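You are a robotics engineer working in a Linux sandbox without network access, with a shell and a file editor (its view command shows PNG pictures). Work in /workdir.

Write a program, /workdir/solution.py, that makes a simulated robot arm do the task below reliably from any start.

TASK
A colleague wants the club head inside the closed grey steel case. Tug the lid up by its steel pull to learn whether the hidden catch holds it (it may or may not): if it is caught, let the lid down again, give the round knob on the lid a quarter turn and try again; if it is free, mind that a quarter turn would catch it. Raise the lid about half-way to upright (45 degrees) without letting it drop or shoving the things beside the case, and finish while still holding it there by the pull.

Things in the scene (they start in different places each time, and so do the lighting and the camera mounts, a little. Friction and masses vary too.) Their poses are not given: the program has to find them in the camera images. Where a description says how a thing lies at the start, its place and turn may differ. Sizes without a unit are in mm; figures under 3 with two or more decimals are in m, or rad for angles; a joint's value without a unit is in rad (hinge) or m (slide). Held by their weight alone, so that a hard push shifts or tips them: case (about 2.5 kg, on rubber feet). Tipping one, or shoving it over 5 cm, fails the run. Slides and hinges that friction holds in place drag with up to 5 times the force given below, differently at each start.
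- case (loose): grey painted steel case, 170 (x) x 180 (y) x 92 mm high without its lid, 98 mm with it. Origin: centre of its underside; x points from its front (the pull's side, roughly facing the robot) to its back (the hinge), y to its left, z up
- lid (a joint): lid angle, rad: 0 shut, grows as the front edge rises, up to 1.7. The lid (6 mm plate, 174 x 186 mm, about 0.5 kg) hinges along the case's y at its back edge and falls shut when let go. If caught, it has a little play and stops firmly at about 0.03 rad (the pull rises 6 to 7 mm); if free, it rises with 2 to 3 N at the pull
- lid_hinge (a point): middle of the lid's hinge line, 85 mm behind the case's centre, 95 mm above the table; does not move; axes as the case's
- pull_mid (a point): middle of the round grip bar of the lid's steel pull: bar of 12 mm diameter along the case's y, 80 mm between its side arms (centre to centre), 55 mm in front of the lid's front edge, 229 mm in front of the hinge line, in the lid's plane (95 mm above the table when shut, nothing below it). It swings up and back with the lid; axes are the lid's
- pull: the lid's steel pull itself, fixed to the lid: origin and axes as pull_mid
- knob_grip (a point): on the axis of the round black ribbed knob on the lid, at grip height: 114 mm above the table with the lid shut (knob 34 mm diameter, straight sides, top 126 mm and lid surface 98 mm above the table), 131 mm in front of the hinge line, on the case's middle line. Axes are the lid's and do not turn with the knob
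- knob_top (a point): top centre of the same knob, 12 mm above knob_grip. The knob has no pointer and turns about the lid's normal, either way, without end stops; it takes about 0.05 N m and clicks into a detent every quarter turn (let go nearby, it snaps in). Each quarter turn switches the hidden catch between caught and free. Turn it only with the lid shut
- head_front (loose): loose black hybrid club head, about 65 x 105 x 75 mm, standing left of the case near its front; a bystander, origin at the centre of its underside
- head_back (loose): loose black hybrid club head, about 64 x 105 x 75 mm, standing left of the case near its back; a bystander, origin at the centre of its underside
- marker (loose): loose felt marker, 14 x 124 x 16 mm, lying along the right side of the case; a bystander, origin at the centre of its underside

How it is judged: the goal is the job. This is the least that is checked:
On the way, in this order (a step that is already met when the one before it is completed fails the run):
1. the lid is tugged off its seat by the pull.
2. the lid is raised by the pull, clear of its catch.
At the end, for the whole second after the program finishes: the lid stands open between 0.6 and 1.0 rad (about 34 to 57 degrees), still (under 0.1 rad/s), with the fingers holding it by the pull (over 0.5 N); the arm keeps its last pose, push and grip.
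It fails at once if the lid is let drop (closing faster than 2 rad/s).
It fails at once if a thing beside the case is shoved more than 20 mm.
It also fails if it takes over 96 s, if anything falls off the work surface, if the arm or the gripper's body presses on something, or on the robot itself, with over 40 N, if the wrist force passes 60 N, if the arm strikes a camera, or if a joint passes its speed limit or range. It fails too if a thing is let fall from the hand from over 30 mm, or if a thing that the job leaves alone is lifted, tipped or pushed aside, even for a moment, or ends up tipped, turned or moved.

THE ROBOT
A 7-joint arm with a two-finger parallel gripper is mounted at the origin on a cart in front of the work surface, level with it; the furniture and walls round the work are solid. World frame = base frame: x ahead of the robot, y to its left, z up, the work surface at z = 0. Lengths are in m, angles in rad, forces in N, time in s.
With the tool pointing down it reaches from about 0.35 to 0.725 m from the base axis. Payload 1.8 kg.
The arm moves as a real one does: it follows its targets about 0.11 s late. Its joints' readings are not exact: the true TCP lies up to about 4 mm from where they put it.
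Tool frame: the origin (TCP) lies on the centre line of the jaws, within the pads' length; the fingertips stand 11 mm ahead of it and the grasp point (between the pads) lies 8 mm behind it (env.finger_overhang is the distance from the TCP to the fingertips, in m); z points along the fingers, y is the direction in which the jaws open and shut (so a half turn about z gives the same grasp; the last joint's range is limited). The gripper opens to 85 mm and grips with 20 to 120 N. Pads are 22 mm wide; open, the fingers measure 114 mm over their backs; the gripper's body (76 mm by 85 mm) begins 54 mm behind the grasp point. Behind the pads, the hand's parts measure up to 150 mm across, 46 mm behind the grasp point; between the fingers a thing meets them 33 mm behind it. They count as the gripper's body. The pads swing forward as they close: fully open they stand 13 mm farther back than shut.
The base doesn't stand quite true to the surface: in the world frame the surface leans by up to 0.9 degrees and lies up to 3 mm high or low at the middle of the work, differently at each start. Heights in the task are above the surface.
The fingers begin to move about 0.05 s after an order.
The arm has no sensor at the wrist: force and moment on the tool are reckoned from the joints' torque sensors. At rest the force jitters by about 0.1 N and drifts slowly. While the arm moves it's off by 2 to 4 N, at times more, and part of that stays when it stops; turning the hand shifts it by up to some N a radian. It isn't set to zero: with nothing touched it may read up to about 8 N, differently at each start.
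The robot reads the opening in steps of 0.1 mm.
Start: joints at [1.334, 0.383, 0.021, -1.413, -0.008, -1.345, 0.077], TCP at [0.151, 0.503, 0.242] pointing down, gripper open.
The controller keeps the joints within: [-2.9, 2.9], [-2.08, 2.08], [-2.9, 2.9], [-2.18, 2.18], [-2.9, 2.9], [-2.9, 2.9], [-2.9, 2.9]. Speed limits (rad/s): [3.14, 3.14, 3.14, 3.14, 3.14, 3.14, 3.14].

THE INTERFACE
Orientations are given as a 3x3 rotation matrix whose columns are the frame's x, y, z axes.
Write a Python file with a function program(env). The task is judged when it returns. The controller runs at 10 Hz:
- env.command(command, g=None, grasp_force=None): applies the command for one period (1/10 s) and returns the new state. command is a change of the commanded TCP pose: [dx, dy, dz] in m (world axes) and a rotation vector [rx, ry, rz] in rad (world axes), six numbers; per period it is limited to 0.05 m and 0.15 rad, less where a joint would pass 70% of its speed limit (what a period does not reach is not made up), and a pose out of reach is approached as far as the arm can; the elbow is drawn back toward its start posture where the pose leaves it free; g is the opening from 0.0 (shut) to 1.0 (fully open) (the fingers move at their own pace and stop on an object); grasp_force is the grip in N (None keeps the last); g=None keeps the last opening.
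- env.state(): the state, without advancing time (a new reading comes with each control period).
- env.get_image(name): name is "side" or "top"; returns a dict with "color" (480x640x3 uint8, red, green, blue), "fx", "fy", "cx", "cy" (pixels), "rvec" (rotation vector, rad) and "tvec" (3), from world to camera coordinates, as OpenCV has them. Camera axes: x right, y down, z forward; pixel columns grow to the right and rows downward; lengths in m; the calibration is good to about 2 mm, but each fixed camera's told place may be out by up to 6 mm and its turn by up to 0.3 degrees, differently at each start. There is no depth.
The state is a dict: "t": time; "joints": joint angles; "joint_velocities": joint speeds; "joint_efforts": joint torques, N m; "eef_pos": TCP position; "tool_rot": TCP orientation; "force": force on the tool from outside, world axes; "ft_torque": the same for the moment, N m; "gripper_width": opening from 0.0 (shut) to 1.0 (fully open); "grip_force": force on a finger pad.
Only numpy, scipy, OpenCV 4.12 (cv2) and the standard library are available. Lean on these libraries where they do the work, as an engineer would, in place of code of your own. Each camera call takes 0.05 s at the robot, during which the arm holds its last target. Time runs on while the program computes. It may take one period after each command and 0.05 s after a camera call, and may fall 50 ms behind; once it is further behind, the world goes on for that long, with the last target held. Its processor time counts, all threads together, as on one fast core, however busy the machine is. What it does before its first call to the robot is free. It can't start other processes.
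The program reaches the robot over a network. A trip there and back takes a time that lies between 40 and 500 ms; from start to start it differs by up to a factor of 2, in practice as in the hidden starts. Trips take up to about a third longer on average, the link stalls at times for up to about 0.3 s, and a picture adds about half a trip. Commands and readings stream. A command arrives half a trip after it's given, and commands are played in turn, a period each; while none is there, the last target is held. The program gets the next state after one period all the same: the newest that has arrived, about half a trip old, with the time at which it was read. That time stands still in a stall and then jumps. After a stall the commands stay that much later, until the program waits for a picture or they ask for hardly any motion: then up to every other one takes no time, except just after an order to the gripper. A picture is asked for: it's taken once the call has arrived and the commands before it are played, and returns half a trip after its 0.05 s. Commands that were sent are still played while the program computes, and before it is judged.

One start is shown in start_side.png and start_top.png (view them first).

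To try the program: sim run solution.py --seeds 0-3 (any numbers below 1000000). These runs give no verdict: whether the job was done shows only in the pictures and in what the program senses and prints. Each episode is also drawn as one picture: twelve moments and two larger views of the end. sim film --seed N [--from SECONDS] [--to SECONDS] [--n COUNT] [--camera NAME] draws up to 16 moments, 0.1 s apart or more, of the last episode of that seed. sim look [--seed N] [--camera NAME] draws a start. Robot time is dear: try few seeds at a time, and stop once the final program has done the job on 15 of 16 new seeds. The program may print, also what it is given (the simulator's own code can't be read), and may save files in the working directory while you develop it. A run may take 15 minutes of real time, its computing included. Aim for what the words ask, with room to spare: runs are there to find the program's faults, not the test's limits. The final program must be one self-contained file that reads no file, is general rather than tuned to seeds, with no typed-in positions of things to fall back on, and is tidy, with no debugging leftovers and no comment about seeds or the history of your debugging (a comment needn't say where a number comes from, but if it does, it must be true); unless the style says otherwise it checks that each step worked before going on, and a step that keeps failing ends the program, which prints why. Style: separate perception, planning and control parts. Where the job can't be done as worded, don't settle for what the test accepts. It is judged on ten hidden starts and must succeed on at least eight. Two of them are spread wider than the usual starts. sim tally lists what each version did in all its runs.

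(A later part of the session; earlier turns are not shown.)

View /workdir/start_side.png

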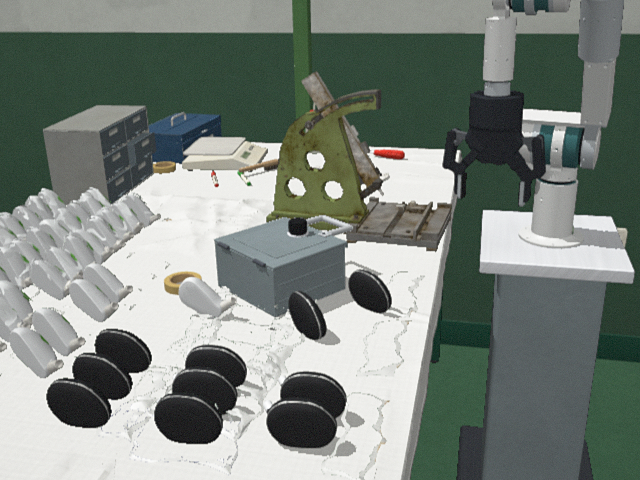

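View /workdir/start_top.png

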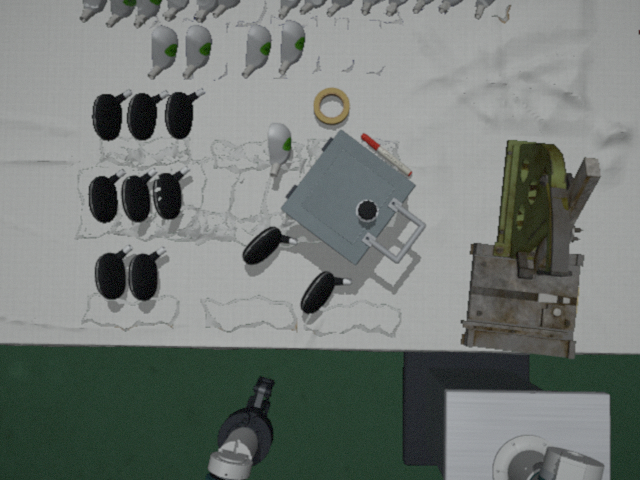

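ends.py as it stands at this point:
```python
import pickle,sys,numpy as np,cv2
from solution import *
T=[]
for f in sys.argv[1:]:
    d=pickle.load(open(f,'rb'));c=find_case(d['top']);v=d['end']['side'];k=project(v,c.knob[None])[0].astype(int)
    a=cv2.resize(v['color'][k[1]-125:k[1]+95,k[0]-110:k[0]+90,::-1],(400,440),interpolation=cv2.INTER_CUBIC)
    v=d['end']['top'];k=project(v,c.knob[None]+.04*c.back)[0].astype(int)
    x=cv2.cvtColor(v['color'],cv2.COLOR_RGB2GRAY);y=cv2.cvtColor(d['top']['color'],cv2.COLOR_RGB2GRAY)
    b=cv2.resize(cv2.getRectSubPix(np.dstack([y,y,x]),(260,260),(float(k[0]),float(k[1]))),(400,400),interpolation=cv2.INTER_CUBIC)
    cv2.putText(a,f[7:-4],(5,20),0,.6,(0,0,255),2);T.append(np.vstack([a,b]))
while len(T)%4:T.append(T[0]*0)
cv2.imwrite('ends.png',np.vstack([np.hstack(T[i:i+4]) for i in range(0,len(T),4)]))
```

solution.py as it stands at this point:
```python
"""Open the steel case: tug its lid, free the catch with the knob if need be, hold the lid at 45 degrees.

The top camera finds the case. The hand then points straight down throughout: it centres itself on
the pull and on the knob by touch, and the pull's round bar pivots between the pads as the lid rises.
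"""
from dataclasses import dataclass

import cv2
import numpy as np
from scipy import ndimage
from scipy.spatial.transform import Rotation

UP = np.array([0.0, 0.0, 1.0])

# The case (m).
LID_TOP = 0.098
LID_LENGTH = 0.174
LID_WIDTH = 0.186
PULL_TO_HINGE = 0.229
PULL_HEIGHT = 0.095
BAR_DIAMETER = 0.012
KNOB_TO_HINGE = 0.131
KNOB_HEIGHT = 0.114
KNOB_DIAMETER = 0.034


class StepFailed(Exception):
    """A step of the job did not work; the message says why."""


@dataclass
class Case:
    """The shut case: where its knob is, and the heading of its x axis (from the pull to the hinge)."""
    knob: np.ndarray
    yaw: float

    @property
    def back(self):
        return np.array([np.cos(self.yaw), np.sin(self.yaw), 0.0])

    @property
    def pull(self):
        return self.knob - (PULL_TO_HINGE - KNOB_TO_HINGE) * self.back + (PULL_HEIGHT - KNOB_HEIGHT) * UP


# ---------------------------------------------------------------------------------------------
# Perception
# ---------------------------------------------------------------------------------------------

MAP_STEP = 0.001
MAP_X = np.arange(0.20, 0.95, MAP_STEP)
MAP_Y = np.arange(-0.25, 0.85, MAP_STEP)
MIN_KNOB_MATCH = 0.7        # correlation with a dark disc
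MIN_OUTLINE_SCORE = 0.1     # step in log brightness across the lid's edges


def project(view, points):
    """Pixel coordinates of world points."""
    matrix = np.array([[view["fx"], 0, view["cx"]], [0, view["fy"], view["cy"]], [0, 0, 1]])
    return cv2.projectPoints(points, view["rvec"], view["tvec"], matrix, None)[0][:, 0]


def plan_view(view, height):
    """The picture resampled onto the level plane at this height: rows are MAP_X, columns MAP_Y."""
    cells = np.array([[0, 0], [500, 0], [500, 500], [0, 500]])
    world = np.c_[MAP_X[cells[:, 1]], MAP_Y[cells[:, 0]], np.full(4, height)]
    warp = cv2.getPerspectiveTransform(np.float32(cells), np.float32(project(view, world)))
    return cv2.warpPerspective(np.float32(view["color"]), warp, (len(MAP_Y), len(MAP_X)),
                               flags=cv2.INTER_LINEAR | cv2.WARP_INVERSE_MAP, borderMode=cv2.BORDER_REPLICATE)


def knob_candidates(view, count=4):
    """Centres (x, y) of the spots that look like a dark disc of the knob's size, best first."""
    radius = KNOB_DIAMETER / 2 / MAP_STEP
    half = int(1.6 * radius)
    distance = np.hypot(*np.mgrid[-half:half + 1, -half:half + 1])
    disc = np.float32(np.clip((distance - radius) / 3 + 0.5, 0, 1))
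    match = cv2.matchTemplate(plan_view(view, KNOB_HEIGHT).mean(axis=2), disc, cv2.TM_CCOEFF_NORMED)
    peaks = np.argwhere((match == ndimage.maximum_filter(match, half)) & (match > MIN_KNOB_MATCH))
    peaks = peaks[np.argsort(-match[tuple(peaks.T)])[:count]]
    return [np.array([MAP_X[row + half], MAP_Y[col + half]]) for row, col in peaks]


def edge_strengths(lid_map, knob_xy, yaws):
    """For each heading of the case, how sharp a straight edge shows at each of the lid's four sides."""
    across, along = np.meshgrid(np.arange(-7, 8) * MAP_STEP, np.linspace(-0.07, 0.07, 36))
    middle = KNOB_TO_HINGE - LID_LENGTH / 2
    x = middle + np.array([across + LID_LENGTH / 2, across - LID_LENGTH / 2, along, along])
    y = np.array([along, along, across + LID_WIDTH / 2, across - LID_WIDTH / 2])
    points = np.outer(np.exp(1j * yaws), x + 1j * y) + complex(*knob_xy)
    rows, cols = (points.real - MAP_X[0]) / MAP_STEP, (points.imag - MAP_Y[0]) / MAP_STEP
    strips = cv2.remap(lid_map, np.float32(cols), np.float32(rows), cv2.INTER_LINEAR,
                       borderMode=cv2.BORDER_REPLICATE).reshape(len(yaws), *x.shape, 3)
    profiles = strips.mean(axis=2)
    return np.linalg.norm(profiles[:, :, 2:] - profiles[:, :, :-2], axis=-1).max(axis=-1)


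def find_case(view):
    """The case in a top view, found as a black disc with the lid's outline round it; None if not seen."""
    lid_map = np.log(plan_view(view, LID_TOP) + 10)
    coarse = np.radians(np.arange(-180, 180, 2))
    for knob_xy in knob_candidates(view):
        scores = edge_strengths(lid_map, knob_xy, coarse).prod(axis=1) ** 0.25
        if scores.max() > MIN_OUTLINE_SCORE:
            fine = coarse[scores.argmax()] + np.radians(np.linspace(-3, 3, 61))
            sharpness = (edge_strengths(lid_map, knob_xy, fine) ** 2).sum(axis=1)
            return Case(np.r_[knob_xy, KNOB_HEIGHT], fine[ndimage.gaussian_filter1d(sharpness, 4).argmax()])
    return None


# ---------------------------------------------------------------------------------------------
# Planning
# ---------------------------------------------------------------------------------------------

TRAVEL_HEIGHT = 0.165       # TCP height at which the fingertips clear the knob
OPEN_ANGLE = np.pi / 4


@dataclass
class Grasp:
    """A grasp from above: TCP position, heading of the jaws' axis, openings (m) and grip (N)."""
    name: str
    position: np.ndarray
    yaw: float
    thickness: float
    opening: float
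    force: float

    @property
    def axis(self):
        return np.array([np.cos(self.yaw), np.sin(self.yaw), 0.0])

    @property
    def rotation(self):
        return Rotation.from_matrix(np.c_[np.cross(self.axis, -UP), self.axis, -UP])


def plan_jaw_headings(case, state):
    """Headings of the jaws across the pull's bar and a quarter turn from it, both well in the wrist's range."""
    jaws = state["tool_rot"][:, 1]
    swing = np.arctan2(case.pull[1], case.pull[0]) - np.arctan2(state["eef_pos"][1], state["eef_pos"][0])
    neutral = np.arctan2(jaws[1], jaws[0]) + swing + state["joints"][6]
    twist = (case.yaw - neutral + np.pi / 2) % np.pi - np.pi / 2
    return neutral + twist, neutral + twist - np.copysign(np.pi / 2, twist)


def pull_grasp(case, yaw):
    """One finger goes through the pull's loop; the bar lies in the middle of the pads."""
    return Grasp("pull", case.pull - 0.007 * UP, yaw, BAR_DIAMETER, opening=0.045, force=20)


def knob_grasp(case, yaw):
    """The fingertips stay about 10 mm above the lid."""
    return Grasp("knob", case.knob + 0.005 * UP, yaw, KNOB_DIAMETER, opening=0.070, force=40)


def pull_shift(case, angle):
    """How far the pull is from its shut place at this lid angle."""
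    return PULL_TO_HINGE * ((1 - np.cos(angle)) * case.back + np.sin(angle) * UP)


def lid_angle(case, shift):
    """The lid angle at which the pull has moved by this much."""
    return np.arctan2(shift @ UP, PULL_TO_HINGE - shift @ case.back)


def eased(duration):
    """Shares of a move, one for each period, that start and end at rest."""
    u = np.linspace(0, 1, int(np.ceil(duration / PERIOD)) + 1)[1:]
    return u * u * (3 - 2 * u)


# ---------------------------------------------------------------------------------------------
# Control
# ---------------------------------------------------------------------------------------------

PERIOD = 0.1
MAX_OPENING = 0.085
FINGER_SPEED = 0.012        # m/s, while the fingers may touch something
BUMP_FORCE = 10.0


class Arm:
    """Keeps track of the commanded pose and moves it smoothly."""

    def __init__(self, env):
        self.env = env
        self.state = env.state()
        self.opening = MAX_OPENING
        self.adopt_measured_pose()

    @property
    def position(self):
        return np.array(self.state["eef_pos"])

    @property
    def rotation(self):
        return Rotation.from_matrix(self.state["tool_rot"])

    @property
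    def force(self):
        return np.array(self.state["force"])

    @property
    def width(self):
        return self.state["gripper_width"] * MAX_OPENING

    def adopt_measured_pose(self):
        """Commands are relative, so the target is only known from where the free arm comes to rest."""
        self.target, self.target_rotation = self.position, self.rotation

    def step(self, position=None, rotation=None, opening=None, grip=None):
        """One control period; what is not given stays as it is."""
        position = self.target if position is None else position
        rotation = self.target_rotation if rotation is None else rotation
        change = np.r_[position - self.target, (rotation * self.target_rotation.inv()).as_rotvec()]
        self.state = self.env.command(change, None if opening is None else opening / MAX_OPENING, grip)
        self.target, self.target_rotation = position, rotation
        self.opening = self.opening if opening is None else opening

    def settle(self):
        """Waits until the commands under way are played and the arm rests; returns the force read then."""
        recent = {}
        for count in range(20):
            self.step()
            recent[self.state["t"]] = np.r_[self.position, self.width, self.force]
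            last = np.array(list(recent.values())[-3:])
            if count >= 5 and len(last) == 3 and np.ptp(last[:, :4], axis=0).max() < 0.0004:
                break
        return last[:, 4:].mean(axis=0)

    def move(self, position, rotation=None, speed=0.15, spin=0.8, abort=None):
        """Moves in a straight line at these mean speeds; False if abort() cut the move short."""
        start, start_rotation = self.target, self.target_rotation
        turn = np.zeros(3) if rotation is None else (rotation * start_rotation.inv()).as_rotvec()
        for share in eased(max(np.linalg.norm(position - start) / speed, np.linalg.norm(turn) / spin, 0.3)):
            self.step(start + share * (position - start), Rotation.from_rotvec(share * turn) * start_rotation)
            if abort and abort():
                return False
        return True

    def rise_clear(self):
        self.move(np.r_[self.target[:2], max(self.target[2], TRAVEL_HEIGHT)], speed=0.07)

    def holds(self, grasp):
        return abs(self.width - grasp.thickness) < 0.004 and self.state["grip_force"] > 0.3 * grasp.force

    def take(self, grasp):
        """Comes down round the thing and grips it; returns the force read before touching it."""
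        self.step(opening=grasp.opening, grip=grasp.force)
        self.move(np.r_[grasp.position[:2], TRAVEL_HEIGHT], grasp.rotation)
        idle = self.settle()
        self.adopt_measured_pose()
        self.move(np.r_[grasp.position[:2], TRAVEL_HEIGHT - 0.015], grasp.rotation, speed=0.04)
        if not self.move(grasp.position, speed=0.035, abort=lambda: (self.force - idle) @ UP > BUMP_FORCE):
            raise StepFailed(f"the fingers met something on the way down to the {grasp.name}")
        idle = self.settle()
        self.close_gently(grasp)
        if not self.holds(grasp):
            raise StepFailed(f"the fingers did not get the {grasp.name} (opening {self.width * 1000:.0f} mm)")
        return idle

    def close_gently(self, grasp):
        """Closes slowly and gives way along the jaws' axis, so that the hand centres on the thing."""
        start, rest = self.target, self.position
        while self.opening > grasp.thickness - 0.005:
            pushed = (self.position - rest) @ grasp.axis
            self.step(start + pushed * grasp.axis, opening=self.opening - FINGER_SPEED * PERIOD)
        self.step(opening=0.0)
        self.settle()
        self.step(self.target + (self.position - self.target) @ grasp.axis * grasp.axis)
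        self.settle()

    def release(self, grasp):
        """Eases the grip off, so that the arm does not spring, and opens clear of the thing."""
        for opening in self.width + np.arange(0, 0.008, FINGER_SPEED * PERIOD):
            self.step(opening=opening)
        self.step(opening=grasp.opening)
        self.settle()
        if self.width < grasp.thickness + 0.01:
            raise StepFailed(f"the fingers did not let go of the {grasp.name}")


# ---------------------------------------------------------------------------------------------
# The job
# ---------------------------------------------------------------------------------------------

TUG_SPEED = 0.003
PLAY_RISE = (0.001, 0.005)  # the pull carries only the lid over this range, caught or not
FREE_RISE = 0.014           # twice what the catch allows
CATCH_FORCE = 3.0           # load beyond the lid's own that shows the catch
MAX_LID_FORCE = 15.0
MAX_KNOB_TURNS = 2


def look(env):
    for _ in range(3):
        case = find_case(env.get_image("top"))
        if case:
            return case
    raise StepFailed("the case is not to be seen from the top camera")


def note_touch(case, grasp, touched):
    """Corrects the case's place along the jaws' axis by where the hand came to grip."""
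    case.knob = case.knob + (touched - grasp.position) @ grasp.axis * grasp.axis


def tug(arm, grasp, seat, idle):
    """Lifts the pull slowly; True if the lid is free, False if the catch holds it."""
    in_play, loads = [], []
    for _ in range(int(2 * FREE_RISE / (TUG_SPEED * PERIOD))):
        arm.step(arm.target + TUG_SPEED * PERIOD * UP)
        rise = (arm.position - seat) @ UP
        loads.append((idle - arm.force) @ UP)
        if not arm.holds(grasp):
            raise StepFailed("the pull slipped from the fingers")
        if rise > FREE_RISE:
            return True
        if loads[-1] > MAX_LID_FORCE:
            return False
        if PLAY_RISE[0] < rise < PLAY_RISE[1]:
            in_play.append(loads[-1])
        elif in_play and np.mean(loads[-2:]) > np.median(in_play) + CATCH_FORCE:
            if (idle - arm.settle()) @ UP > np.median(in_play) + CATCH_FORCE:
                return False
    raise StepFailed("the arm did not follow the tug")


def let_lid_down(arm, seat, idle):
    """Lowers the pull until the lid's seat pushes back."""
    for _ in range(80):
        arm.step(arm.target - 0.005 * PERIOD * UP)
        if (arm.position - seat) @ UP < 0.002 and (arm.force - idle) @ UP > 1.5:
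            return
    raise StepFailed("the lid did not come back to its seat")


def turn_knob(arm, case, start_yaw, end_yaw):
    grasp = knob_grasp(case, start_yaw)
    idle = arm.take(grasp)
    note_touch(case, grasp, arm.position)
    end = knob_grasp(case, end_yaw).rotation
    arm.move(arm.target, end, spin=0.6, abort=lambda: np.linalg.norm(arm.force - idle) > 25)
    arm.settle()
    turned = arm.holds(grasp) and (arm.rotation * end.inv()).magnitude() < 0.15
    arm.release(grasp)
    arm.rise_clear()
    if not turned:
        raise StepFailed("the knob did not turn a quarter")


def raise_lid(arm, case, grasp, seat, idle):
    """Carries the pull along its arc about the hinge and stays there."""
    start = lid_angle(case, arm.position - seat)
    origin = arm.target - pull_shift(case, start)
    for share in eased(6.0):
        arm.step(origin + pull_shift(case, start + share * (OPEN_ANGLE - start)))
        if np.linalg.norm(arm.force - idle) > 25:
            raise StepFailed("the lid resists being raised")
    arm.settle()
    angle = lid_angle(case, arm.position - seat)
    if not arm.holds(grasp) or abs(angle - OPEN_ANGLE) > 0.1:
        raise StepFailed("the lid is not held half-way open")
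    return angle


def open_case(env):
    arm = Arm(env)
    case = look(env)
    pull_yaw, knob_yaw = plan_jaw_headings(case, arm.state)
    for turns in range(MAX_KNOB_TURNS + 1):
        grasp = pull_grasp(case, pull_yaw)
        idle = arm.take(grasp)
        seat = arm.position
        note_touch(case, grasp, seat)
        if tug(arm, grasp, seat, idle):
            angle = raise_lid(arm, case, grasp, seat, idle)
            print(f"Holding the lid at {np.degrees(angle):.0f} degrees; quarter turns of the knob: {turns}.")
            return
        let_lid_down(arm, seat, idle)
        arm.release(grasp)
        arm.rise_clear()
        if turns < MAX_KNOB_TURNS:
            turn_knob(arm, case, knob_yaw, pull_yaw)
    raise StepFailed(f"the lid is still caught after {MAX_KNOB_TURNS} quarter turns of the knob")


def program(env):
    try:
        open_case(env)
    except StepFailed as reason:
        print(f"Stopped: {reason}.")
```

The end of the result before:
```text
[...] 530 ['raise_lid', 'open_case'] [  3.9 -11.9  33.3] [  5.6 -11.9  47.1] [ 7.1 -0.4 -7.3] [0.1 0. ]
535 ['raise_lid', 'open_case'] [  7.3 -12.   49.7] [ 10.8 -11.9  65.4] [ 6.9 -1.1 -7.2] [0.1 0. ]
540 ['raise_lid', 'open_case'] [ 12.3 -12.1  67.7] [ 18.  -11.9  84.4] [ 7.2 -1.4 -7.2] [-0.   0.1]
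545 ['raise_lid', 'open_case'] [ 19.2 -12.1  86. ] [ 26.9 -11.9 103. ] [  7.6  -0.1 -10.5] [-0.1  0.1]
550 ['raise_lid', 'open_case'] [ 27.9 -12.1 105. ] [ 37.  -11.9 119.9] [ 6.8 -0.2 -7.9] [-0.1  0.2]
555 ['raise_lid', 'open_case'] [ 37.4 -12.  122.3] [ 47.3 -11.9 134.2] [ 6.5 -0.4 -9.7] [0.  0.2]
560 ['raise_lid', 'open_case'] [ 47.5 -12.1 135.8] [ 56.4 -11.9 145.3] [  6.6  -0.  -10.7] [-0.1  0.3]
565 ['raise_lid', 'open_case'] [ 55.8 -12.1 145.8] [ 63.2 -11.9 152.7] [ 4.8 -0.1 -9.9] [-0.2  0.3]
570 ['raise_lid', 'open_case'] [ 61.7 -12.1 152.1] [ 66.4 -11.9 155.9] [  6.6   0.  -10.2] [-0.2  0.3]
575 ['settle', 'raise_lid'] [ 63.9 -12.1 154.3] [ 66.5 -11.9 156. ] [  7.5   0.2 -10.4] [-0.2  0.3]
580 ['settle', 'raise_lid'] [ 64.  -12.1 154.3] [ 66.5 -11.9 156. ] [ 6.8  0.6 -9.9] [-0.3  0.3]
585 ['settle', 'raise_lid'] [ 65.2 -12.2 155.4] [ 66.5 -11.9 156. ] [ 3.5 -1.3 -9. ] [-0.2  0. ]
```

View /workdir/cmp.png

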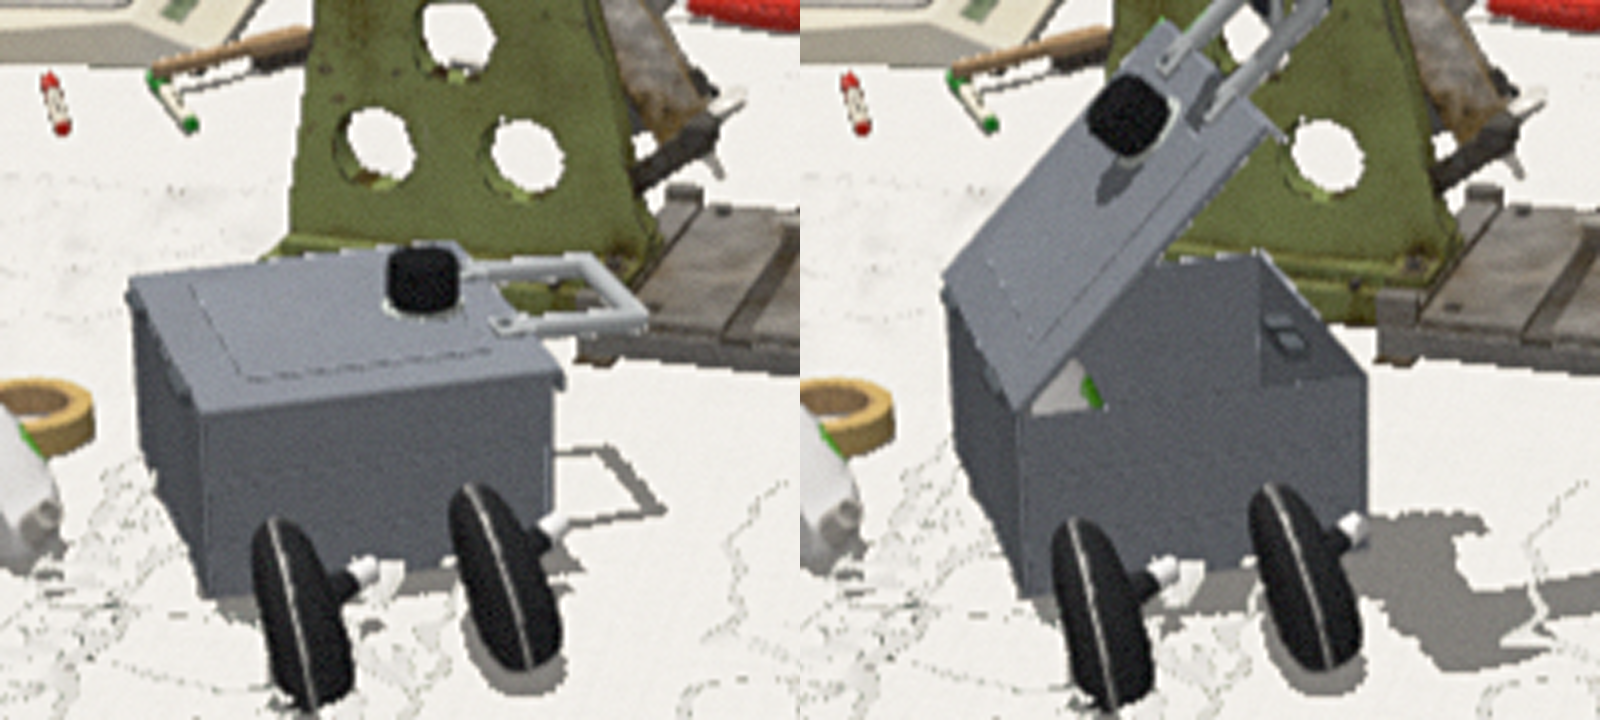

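```bash
cd /workdir; python3 - <<'E'
s=open('solution.py').read()
i=s.index('# ---------------------------------------------------------------------------------------------\n# Planning')
head=s[:i].replace('''    yaw: float

    @property
    def back''','''    yaw: float

    @property
    def back''')
tail='''# ---------------------------------------------------------------------------------------------
# Planning
# ---------------------------------------------------------------------------------------------

PERIOD = 0.1
TRAVEL_HEIGHT = 0.165       # TCP height at which the fingertips clear the knob
OPEN_ANGLE = np.pi / 4


@dataclass
class Grasp:
    """A grasp from above: TCP position, heading of the jaws' axis, widths (m) and grip (N)."""
    name: str
    position: np.ndarray
    yaw: float
    thickness: float
    opening: float
    force: float

    @property
    def axis(self):
        return np.array([np.cos(self.yaw), np.sin(self.yaw), 0.0])

    @property
    def rotation(self):
        return Rotation.from_matrix(np.c_[np.cross(self.axis, -UP), self.axis, -UP])


def plan_jaw_headings(case, state):
    """Headings of the jaws across the pull's bar and a quarter turn from it, both well in the wrist's range."""
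    jaws = state["tool_rot"][:, 1]
    swing = np.arctan2(case.pull[1], case.pull[0]) - np.arctan2(state["eef_pos"][1], state["eef_pos"][0])
    neutral = np.arctan2(jaws[1], jaws[0]) + swing + state["joints"][6]
    twist = (case.yaw - neutral + np.pi / 2) % np.pi - np.pi / 2
    return neutral + twist, neutral + twist - np.copysign(np.pi / 2, twist)


def pull_grasp(case, yaw, touched):
    """One finger goes through the pull's loop. A pull that was touched before needs less room."""
    return Grasp("pull", case.pull - 0.007 * UP, yaw, BAR_DIAMETER, 0.032 if touched else 0.045, force=20)


def knob_grasp(case, yaw, touched):
    """The fingertips stay about 10 mm above the lid. A knob that was touched before needs less room."""
    return Grasp("knob", case.knob + 0.005 * UP, yaw, KNOB_DIAMETER, 0.054 if touched else 0.072, force=40)


def correct_by_touch(case, grasp, gripped_at):
    """The case, moved along the jaws' axis to where the hand came to grip."""
    return Case(case.knob + (gripped_at - grasp.position) @ grasp.axis * grasp.axis, case.yaw)


def pull_shift(case, angle):
    """How far the pull is from its shut place at this lid angle."""
    return PULL_TO_HINGE * ((1 - np.cos(angle)) * case.back + np.sin(angle) * UP)


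def pull_tangent(case, angle):
    """The direction in which the pull rises at this lid angle."""
    return np.sin(angle) * case.back + np.cos(angle) * UP


def eased(duration):
    """Shares of a move, one for each period, that start and end at rest."""
    u = np.linspace(0, 1, int(np.ceil(duration / PERIOD)) + 1)[1:]
    return u * u * (3 - 2 * u)


# ---------------------------------------------------------------------------------------------
# Control
# ---------------------------------------------------------------------------------------------

MAX_OPENING = 0.085
FINGER_SPEED = 0.014        # m/s, while the fingers may touch something
CREEP_SPEED = 0.018         # m/s, while the fingertips may land on something
CREEP_DISTANCE = 0.030
BUMP_FORCE = 8.0
JAM_FORCE = 25.0
GIVE_RATE = 0.0007          # m/s for each N off the pull's arc
GIVE_DEADBAND = 1.0


class Arm:
    """Keeps track of the commanded pose, moves it smoothly and works the gripper."""

    def __init__(self, env):
        self.env = env
        self.state = env.state()
        self.opening = MAX_OPENING
        self.adopt_measured_pose()

    @property
    def position(self):
        return np.array(self.state["eef_pos"])

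    @property
    def rotation(self):
        return Rotation.from_matrix(self.state["tool_rot"])

    @property
    def force(self):
        return np.array(self.state["force"])

    @property
    def width(self):
        return self.state["gripper_width"] * MAX_OPENING

    def adopt_measured_pose(self):
        """Commands are relative, so the target is only known from where the free arm comes to rest."""
        self.target, self.target_rotation = self.position, self.rotation

    def step(self, position=None, rotation=None, opening=None, grip=None):
        """One control period; what is not given stays as it is."""
        position = self.target if position is None else position
        rotation = self.target_rotation if rotation is None else rotation
        change = np.r_[position - self.target, (rotation * self.target_rotation.inv()).as_rotvec()]
        self.state = self.env.command(change, None if opening is None else opening / MAX_OPENING, grip)
        self.target, self.target_rotation = position, rotation
        self.opening = self.opening if opening is None else opening

    def settle(self):
        """Waits until the commands under way are played and the arm rests; returns the force read then."""
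        readings = {}
        for count in range(15):
            self.step()
            readings[self.state["t"]] = np.r_[self.position, self.width, self.force]
            last = np.array(list(readings.values())[-3:])
            if count >= 5 and len(last) == 3 and np.ptp(last[:, :4], axis=0).max() < 0.0005:
                break
        return last[:, 4:].mean(axis=0)

    def move(self, position, rotation=None, speed=0.18, spin=0.9):
        """Moves in a straight line at these mean speeds."""
        start, start_rotation = self.target, self.target_rotation
        turn = np.zeros(3) if rotation is None else (rotation * start_rotation.inv()).as_rotvec()
        for share in eased(max(np.linalg.norm(position - start) / speed, np.linalg.norm(turn) / spin, 0.3)):
            self.step(start + share * (position - start), Rotation.from_rotvec(share * turn) * start_rotation)

    def rise_clear(self):
        self.move(np.r_[self.target[:2], TRAVEL_HEIGHT], speed=0.08)

    def holds(self, grasp):
        return abs(self.width - grasp.thickness) < 0.004 and self.state["grip_force"] > 0.3 * grasp.force

    def take(self, grasp):
        """Grips the thing from above, trying to either side if that fails; returns the unloaded force reading."""
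        for shift in (0.0, 0.012, -0.012):
            self.step(opening=grasp.opening, grip=grasp.force)
            if self.descend(grasp.position + shift * grasp.axis, grasp.rotation):
                idle = self.settle()
                self.close_gently(grasp)
                if self.holds(grasp):
                    return idle
                self.release(grasp)
            self.rise_clear()
        raise StepFailed(f"the fingers did not get hold of the {grasp.name} in three tries")

    def descend(self, position, rotation):
        """Travels over the position and comes down to it; False if the fingertips land on something."""
        self.move(np.r_[position[:2], TRAVEL_HEIGHT], rotation)
        idle = self.settle()
        self.adopt_measured_pose()
        self.move(position + CREEP_DISTANCE * UP, rotation, speed=0.05)
        for height in np.linspace(CREEP_DISTANCE, 0, round(CREEP_DISTANCE / (CREEP_SPEED * PERIOD))):
            self.step(position + height * UP)
            if (self.force - idle) @ UP > BUMP_FORCE:
                return False
        return True

    def close_gently(self, grasp):
        """Closes slowly and gives way along the jaws' axis, so that the hand centres on the thing."""
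        start, rest = self.target, self.position
        for opening in np.arange(self.opening, grasp.thickness - 0.007, -FINGER_SPEED * PERIOD):
            self.step(start + (self.position - rest) @ grasp.axis * grasp.axis, opening=opening)
        self.step(opening=0.0)
        self.settle()
        self.step(self.target + (self.position - self.target) @ grasp.axis * grasp.axis)

    def twist(self, rotation, idle):
        """Turns the hand about the upright axis of what it holds, giving way sideways; False if it jams."""
        start, rest, start_rotation = self.target, self.position, self.target_rotation
        turn = (rotation * start_rotation.inv()).as_rotvec()
        for share in eased(2.2):
            self.step(start + (self.position - rest) * (1 - UP), Rotation.from_rotvec(share * turn) * start_rotation)
            if np.linalg.norm(self.force - idle) > JAM_FORCE:
                return False
        self.settle()
        return (self.rotation * rotation.inv()).magnitude() < 0.15

    def release(self, grasp):
        """Eases the grip off, so that the arm does not spring, and opens clear of the thing."""
        for opening in self.width + np.arange(0, 0.008, FINGER_SPEED * PERIOD):
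            self.step(opening=opening)
        self.step(opening=grasp.opening)
        self.settle()
        if self.width < grasp.thickness + 0.01:
            raise StepFailed(f"the fingers did not let go of the {grasp.name}")


class HeldLid:
    """The lid, held by its pull. The hand follows the pull's arc and gives way to forces across it."""

    def __init__(self, arm, case, grasp, idle):
        self.arm, self.case, self.grasp, self.idle = arm, case, grasp, idle
        self.seat = arm.position
        self.origin = arm.target
        self.goal = 0.0

    @property
    def angle(self):
        shift = self.arm.position - self.seat
        return np.arctan2(shift @ UP, PULL_TO_HINGE - shift @ self.case.back)

    def load(self, force=None):
        """The force with which the pull resists rising."""
        return (self.idle - (self.arm.force if force is None else force)) @ pull_tangent(self.case, self.angle)

    def swing(self, goal):
        """One control period toward this lid angle."""
        across = self.arm.force - self.idle + self.load() * pull_tangent(self.case, self.angle)
        excess = 1 - GIVE_DEADBAND / max(np.linalg.norm(across), GIVE_DEADBAND)
        self.origin = self.origin + GIVE_RATE * PERIOD * excess * across
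        self.goal = goal
        self.arm.step(self.origin + pull_shift(self.case, goal))
        if not self.arm.holds(self.grasp):
            raise StepFailed("the pull slipped from the fingers")


# ---------------------------------------------------------------------------------------------
# The job
# ---------------------------------------------------------------------------------------------

TUG_RATE = 0.014            # rad/s; slow, as a caught lid soon lifts the front of the case
LOWER_RATE = 0.022
PLAY = (0.004, 0.022)       # lid angles at which the pull carries only the lid, caught or not
FREE_ANGLE = 0.06           # twice what the catch allows
CATCH_FORCE = 3.0           # load beyond the lid's own that shows the catch
MAX_LOAD = 14.0
SEAT_FORCE = 1.0
MAX_KNOB_TURNS = 2


def look(env):
    for _ in range(3):
        case = find_case(env.get_image("top"))
        if case:
            return case
    raise StepFailed("the case is not to be seen from the top camera")


def tug(lid):
    """Lifts the pull slowly; True if the lid is free, False if the catch holds it."""
    in_play, loads = [], []
    while lid.goal < 2 * FREE_ANGLE:
        lid.swing(lid.goal + TUG_RATE * PERIOD)
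        loads.append(lid.load())
        if loads[-1] > MAX_LOAD:
            return False
        if PLAY[0] < lid.angle < PLAY[1]:
            in_play.append(loads[-1])
        elif in_play:
            caught_load = np.median(in_play) + CATCH_FORCE
            if np.mean(loads[-2:]) > caught_load and lid.load(lid.arm.settle()) > caught_load:
                return False
            if lid.angle > FREE_ANGLE:
                return True
    raise StepFailed("the arm did not follow the tug")


def let_down(lid):
    """Lowers the pull until the lid's seat pushes back."""
    while lid.goal > -FREE_ANGLE:
        lid.swing(lid.goal - LOWER_RATE * PERIOD)
        if lid.angle < 0.01 and lid.load() < -SEAT_FORCE:
            return
    raise StepFailed("the lid did not come back to its seat")


def raise_half_way(lid):
    """Raises the free lid and lets the strain on the case die down."""
    start = lid.goal
    for share in np.r_[eased(5.0), np.ones(15)]:
        lid.swing(start + share * (OPEN_ANGLE - start))
        if lid.load() > MAX_LOAD:
            raise StepFailed("the lid resists being raised")
    lid.arm.settle()
    if not lid.arm.holds(lid.grasp) or abs(lid.angle - OPEN_ANGLE) > 0.1:
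        raise StepFailed("the lid is not held half-way open")


def turn_knob(arm, case, start_yaw, end_yaw, touched):
    """Gives the knob a quarter turn; returns the case's place as corrected by touching it."""
    grasp = knob_grasp(case, start_yaw, touched)
    idle = arm.take(grasp)
    case = correct_by_touch(case, grasp, arm.position)
    end = knob_grasp(case, end_yaw, touched=True)
    turned = arm.twist(end.rotation, idle) and arm.holds(end)
    arm.release(end)
    arm.rise_clear()
    if not turned:
        raise StepFailed("the knob did not turn a quarter")
    return case


def open_case(env):
    arm = Arm(env)
    case = look(env)
    pull_yaw, knob_yaw = plan_jaw_headings(case, arm.state)
    for turns in range(MAX_KNOB_TURNS + 1):
        grasp = pull_grasp(case, pull_yaw, touched=turns > 0)
        idle = arm.take(grasp)
        case = correct_by_touch(case, grasp, arm.position)
        lid = HeldLid(arm, case, grasp, idle)
        if tug(lid):
            raise_half_way(lid)
            print(f"Holding the lid at {np.degrees(lid.angle):.0f} degrees; quarter turns of the knob: {turns}.")
            return
        let_down(lid)
        arm.release(grasp)
        arm.rise_clear()
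        if turns < MAX_KNOB_TURNS:
            case = turn_knob(arm, case, knob_yaw, pull_yaw, touched=turns > 0)
    raise StepFailed(f"the lid is still caught after {MAX_KNOB_TURNS} quarter turns of the knob")


def program(env):
    try:
        open_case(env)
    except StepFailed as reason:
        print(f"Stopped: {reason}.")
'''
open('solution.py','w').write(head+tail)
E
cat > st.py <<'E'
import pickle,sys,numpy as np,itertools,cv2
from solution import *
np.set_printoptions(precision=1,suppress=True,linewidth=200)
for f in sys.argv[1:]:
    d=pickle.load(open(f,'rb'));L=d['log'];b=d['back'];B=np.array([b,np.cross([0,0,1],b),[0,0,1]]);c=find_case(d['top'])
    # shift of the hinge-side corners between first and last top views
    m0,m1=[plan_view(v,.095).mean(2) for v in(d['top'],d['end']['top'])];sh=[]
    for y in(-.06,.06):
        p=c.knob+.138*b+y*B[1];r,q=int((p[0]-.2)*1e3),int((p[1]+.25)*1e3)
        m=cv2.matchTemplate(m1[r-35:r+35,q-35:q+35],m0[r-20:r+20,q-20:q+20],cv2.TM_CCOEFF_NORMED);sh.append(B[:2,:2]@(np.array(np.unravel_index(m.argmax(),m.shape))-15))
    print(f,'t',L[-1]['t'].__round__(1),'yaw %.0f'%np.degrees(c.yaw),c.knob*1e3,'hinge shift',np.ravel(sh),'end vel',np.linalg.norm(np.diff([l['eef_pos'] for l in L[-11:]],axis=0),axis=1).max().round(4)*10,'q7',np.abs([l['joints'][6] for l in L]).max().round(2))
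    ph=lambda l:next((t for t in('close_gently','tug','let_down','raise_half_way','twist') if t in l['tag']),'')
    for k,g in itertools.groupby(range(len(L)),lambda i:ph(L[i])):
        g=list(g);P=np.array([L[i]['eef_pos'] for i in g]);
        if k=='close_gently':
            idle=np.mean([L[i]['force'] for i in range(g[0]-3,g[0])],0);seat=P[-1];print('  grip at',B@(seat-d['pull'])*1e3,'w %.1f'%(L[g[-1]]['gripper_width']*85))
        if k in('tug','raise_half_way','let_down'):
            s=(P-seat)@B.T;a=np.arctan2(s[:,2],.229-s[:,0]);F=(np.array([L[i]['force'] for i in g])-idle)@B.T
            ld=-(F[:,0]*np.sin(a)+F[:,2]*np.cos(a));rad=-F[:,0]*np.cos(a)+F[:,2]*np.sin(a)
            if k=='tug':
                pl=np.median(ld[(a>.004)&(a<.022)]);m=np.convolve(ld,[.5,.5],'same')[a>=.022]
                print('  tug plateau %.1f max step %.1f last3 %.1f rise %.1f settles %d'%(pl,m.max()-pl,ld[-3:].mean()-pl,s[:,2].max()*1e3,sum('settle' in L[i]['tag'] for i in g)),'rad',np.array([rad.min(),rad.max()]))
            elif k=='let_down': print('  down: end z %.1f load %.1f'%(s[-1,2]*1e3,ld[-1]))
            else: print('  raise load',ld[:50:4],'\n        rad ',rad[::6])
E
rm data/r_*; cat solution.py dev_tail.py > dev.py; sim run dev.py --seeds 1,3,4,5; python3 st.py data/r_*; python3 ends.py data/r_*; python3 pl.py $(ls data/r_* | head -3)
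```

View /workdir/ends.png

View /workdir/pl.png

```text
seed 1: ran (57.05 s)
  peaks (forces smoothed over 0.04 s; joint_speed as a share of its limit): {'wrist_N': 11.53, 'joint_speed': 0.41}
  printed:
    Holding the lid at 45 degrees; quarter turns of the knob: 1.
    key 3881180 Case(knob=array([0.479, 0.297, 0.114]), yaw=np.float64(0.5131268000863328))
seed 3: ran (56.0 s)
  peaks (forces smoothed over 0.04 s; joint_speed as a share of its limit): {'wrist_N': 13.6, 'joint_speed': 0.38}
  printed:
    Holding the lid at 45 degrees; quarter turns of the knob: 1.
    key 3902471 Case(knob=array([0.484, 0.24 , 0.114]), yaw=np.float64(0.8220500776893293))
seed 4: ran (25.24 s)
  peaks (forces smoothed over 0.04 s; joint_speed as a share of its limit): {'wrist_N': 8.35, 'joint_speed': 0.26}
  printed:
    Holding the lid at 45 degrees; quarter turns of the knob: 0.
    key 3905562 Case(knob=array([0.412, 0.365, 0.114]), yaw=np.float64(0.9930923443847736))
seed 5: ran (58.25 s)
  peaks (forces smoothed over 0.04 s; joint_speed as a share of its limit): {'wrist_N': 16.41, 'joint_speed': 0.41}
  printed:
    Holding the lid at 45 degrees; quarter turns of the knob: 1.
    key 3909334 Case(knob=array([0.56 , 0.2  , 0.114]), yaw=np.float64(0.7557275661135446))
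seed 1 drawn, picture: /workdir/pics/film_18_1.png
seed 3 drawn, picture: /workdir/pics/film_18_3.png
seed 4 drawn, picture: /workdir/pics/film_18_4.png
seed 5 drawn, picture: /workdir/pics/film_18_5.png
4 run
data/r_3881180.pkl t 54.6 yaw 29 [479. 297. 114.] hinge shift [-0.9  0.5 -1.4 -0.4] end vel 0.002 q7 1.49
  grip at [ 1.5 -0.3 -7. ] w 11.1
  tug plateau 2.6 max step 9.6 last3 9.5 rise 8.7 settles 6 rad [-2.8  0.9]
  down: end z 0.0 load -4.8
  grip at [ 99.6 -12.3  25. ] w 32.3
  grip at [  1.3 -12.4  -8. ] w 11.1
  tug plateau 4.8 max step 2.6 last3 0.1 rise 14.0 settles 0 rad [-5.2  6.2]
  raise load [5.7 5.5 4.6 5.1 5.3 5.2 5.3 5.4 5.5 4.3 5.8 3.5 4.8] 
        rad  [ 3.1 -5.8 -5.9 -3.9  4.8  3.5  0.1  0.4 -0.  -0.6  1.2  2.6  1.5 -0.6]
data/r_3902471.pkl t 53.9 yaw 47 [484. 240. 114.] hinge shift [-1.4  0.1 -0.7  0.7] end vel 0.001 q7 1.27
  grip at [ 4.   0.4 -6.9] w 11.0
  tug plateau 5.0 max step 4.6 last3 4.5 rise 9.0 settles 6 rad [-3.7  3.8]
  down: end z -0.0 load -1.2
  grip at [102.2   1.4  24.2] w 32.2
  grip at [ 4.   1.7 -7.2] w 11.0
  tug plateau 3.9 max step 1.5 last3 1.4 rise 13.8 settles 0 rad [-6.4  6. ]
  raise load [5.  4.4 2.8 4.2 3.7 3.2 4.  3.  3.3 1.6 3.3 3.3 2.5] 
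        rad  [-7.2 -4.2 -1.5  6.6  2.8  3.6  4.9  3.3  3.   3.3  3.1 -0.8 -5.5 -8. ]
data/r_3905562.pkl t 23.1 yaw 57 [412. 365. 114.] hinge shift [0. 0. 0. 0.] end vel 0.0029999999999999996 q7 1.36
  grip at [ 1.8 -0.1 -6.8] w 11.1
  tug plateau 4.7 max step 1.4 last3 0.6 rise 13.7 settles 0 rad [-6.1  5.2]
  raise load [5.9 6.3 5.7 5.8 5.7 5.2 4.8 5.6 5.9 4.3 4.9 3.6 2.5] 
        rad  [-4.2 -4.6  1.3  5.2  2.1  3.1 -0.4  2.9  2.3 -1.2 -1.  -0.5 -3.9 -5.2]
data/r_3909334.pkl t 55.8 yaw 43 [560. 200. 114.] hinge shift [-0.7  0.7 -0.7 -0.7] end vel 0.0 q7 1.21
  grip at [ 0.5  0.1 -7.1] w 11.0
  tug plateau 3.4 max step 4.2 last3 3.7 rise 9.1 settles 12 rad [-2.8  3.1]
  down: end z -0.2 load -4.3
  grip at [97.6 -6.6 24.8] w 32.1
  grip at [ 0.6 -7.1 -7.4] w 11.0
  tug plateau 4.3 max step 1.8 last3 0.2 rise 13.8 settles 0 rad [-3.7  6. ]
  raise load [4.6 5.5 5.7 6.7 5.6 5.3 4.6 5.3 5.1 5.3 4.4 5.4 5.9] 
        rad  [ 2.8 -5.7 -4.9 -3.2  3.4  5.3  2.4  3.1  0.9 -2.2  0.3  4.8  5.5  5.7]
data/r_3881180.pkl [ 0.68  0.43 -0.05 -1.82  0.02 -0.89 -1.46]
data/r_3902471.pkl [ 0.56  0.42 -0.13 -1.86  0.07 -0.88  1.15]
data/r_3905562.pkl [ 0.83  0.42 -0.11 -1.84  0.06 -0.88  1.27]
```

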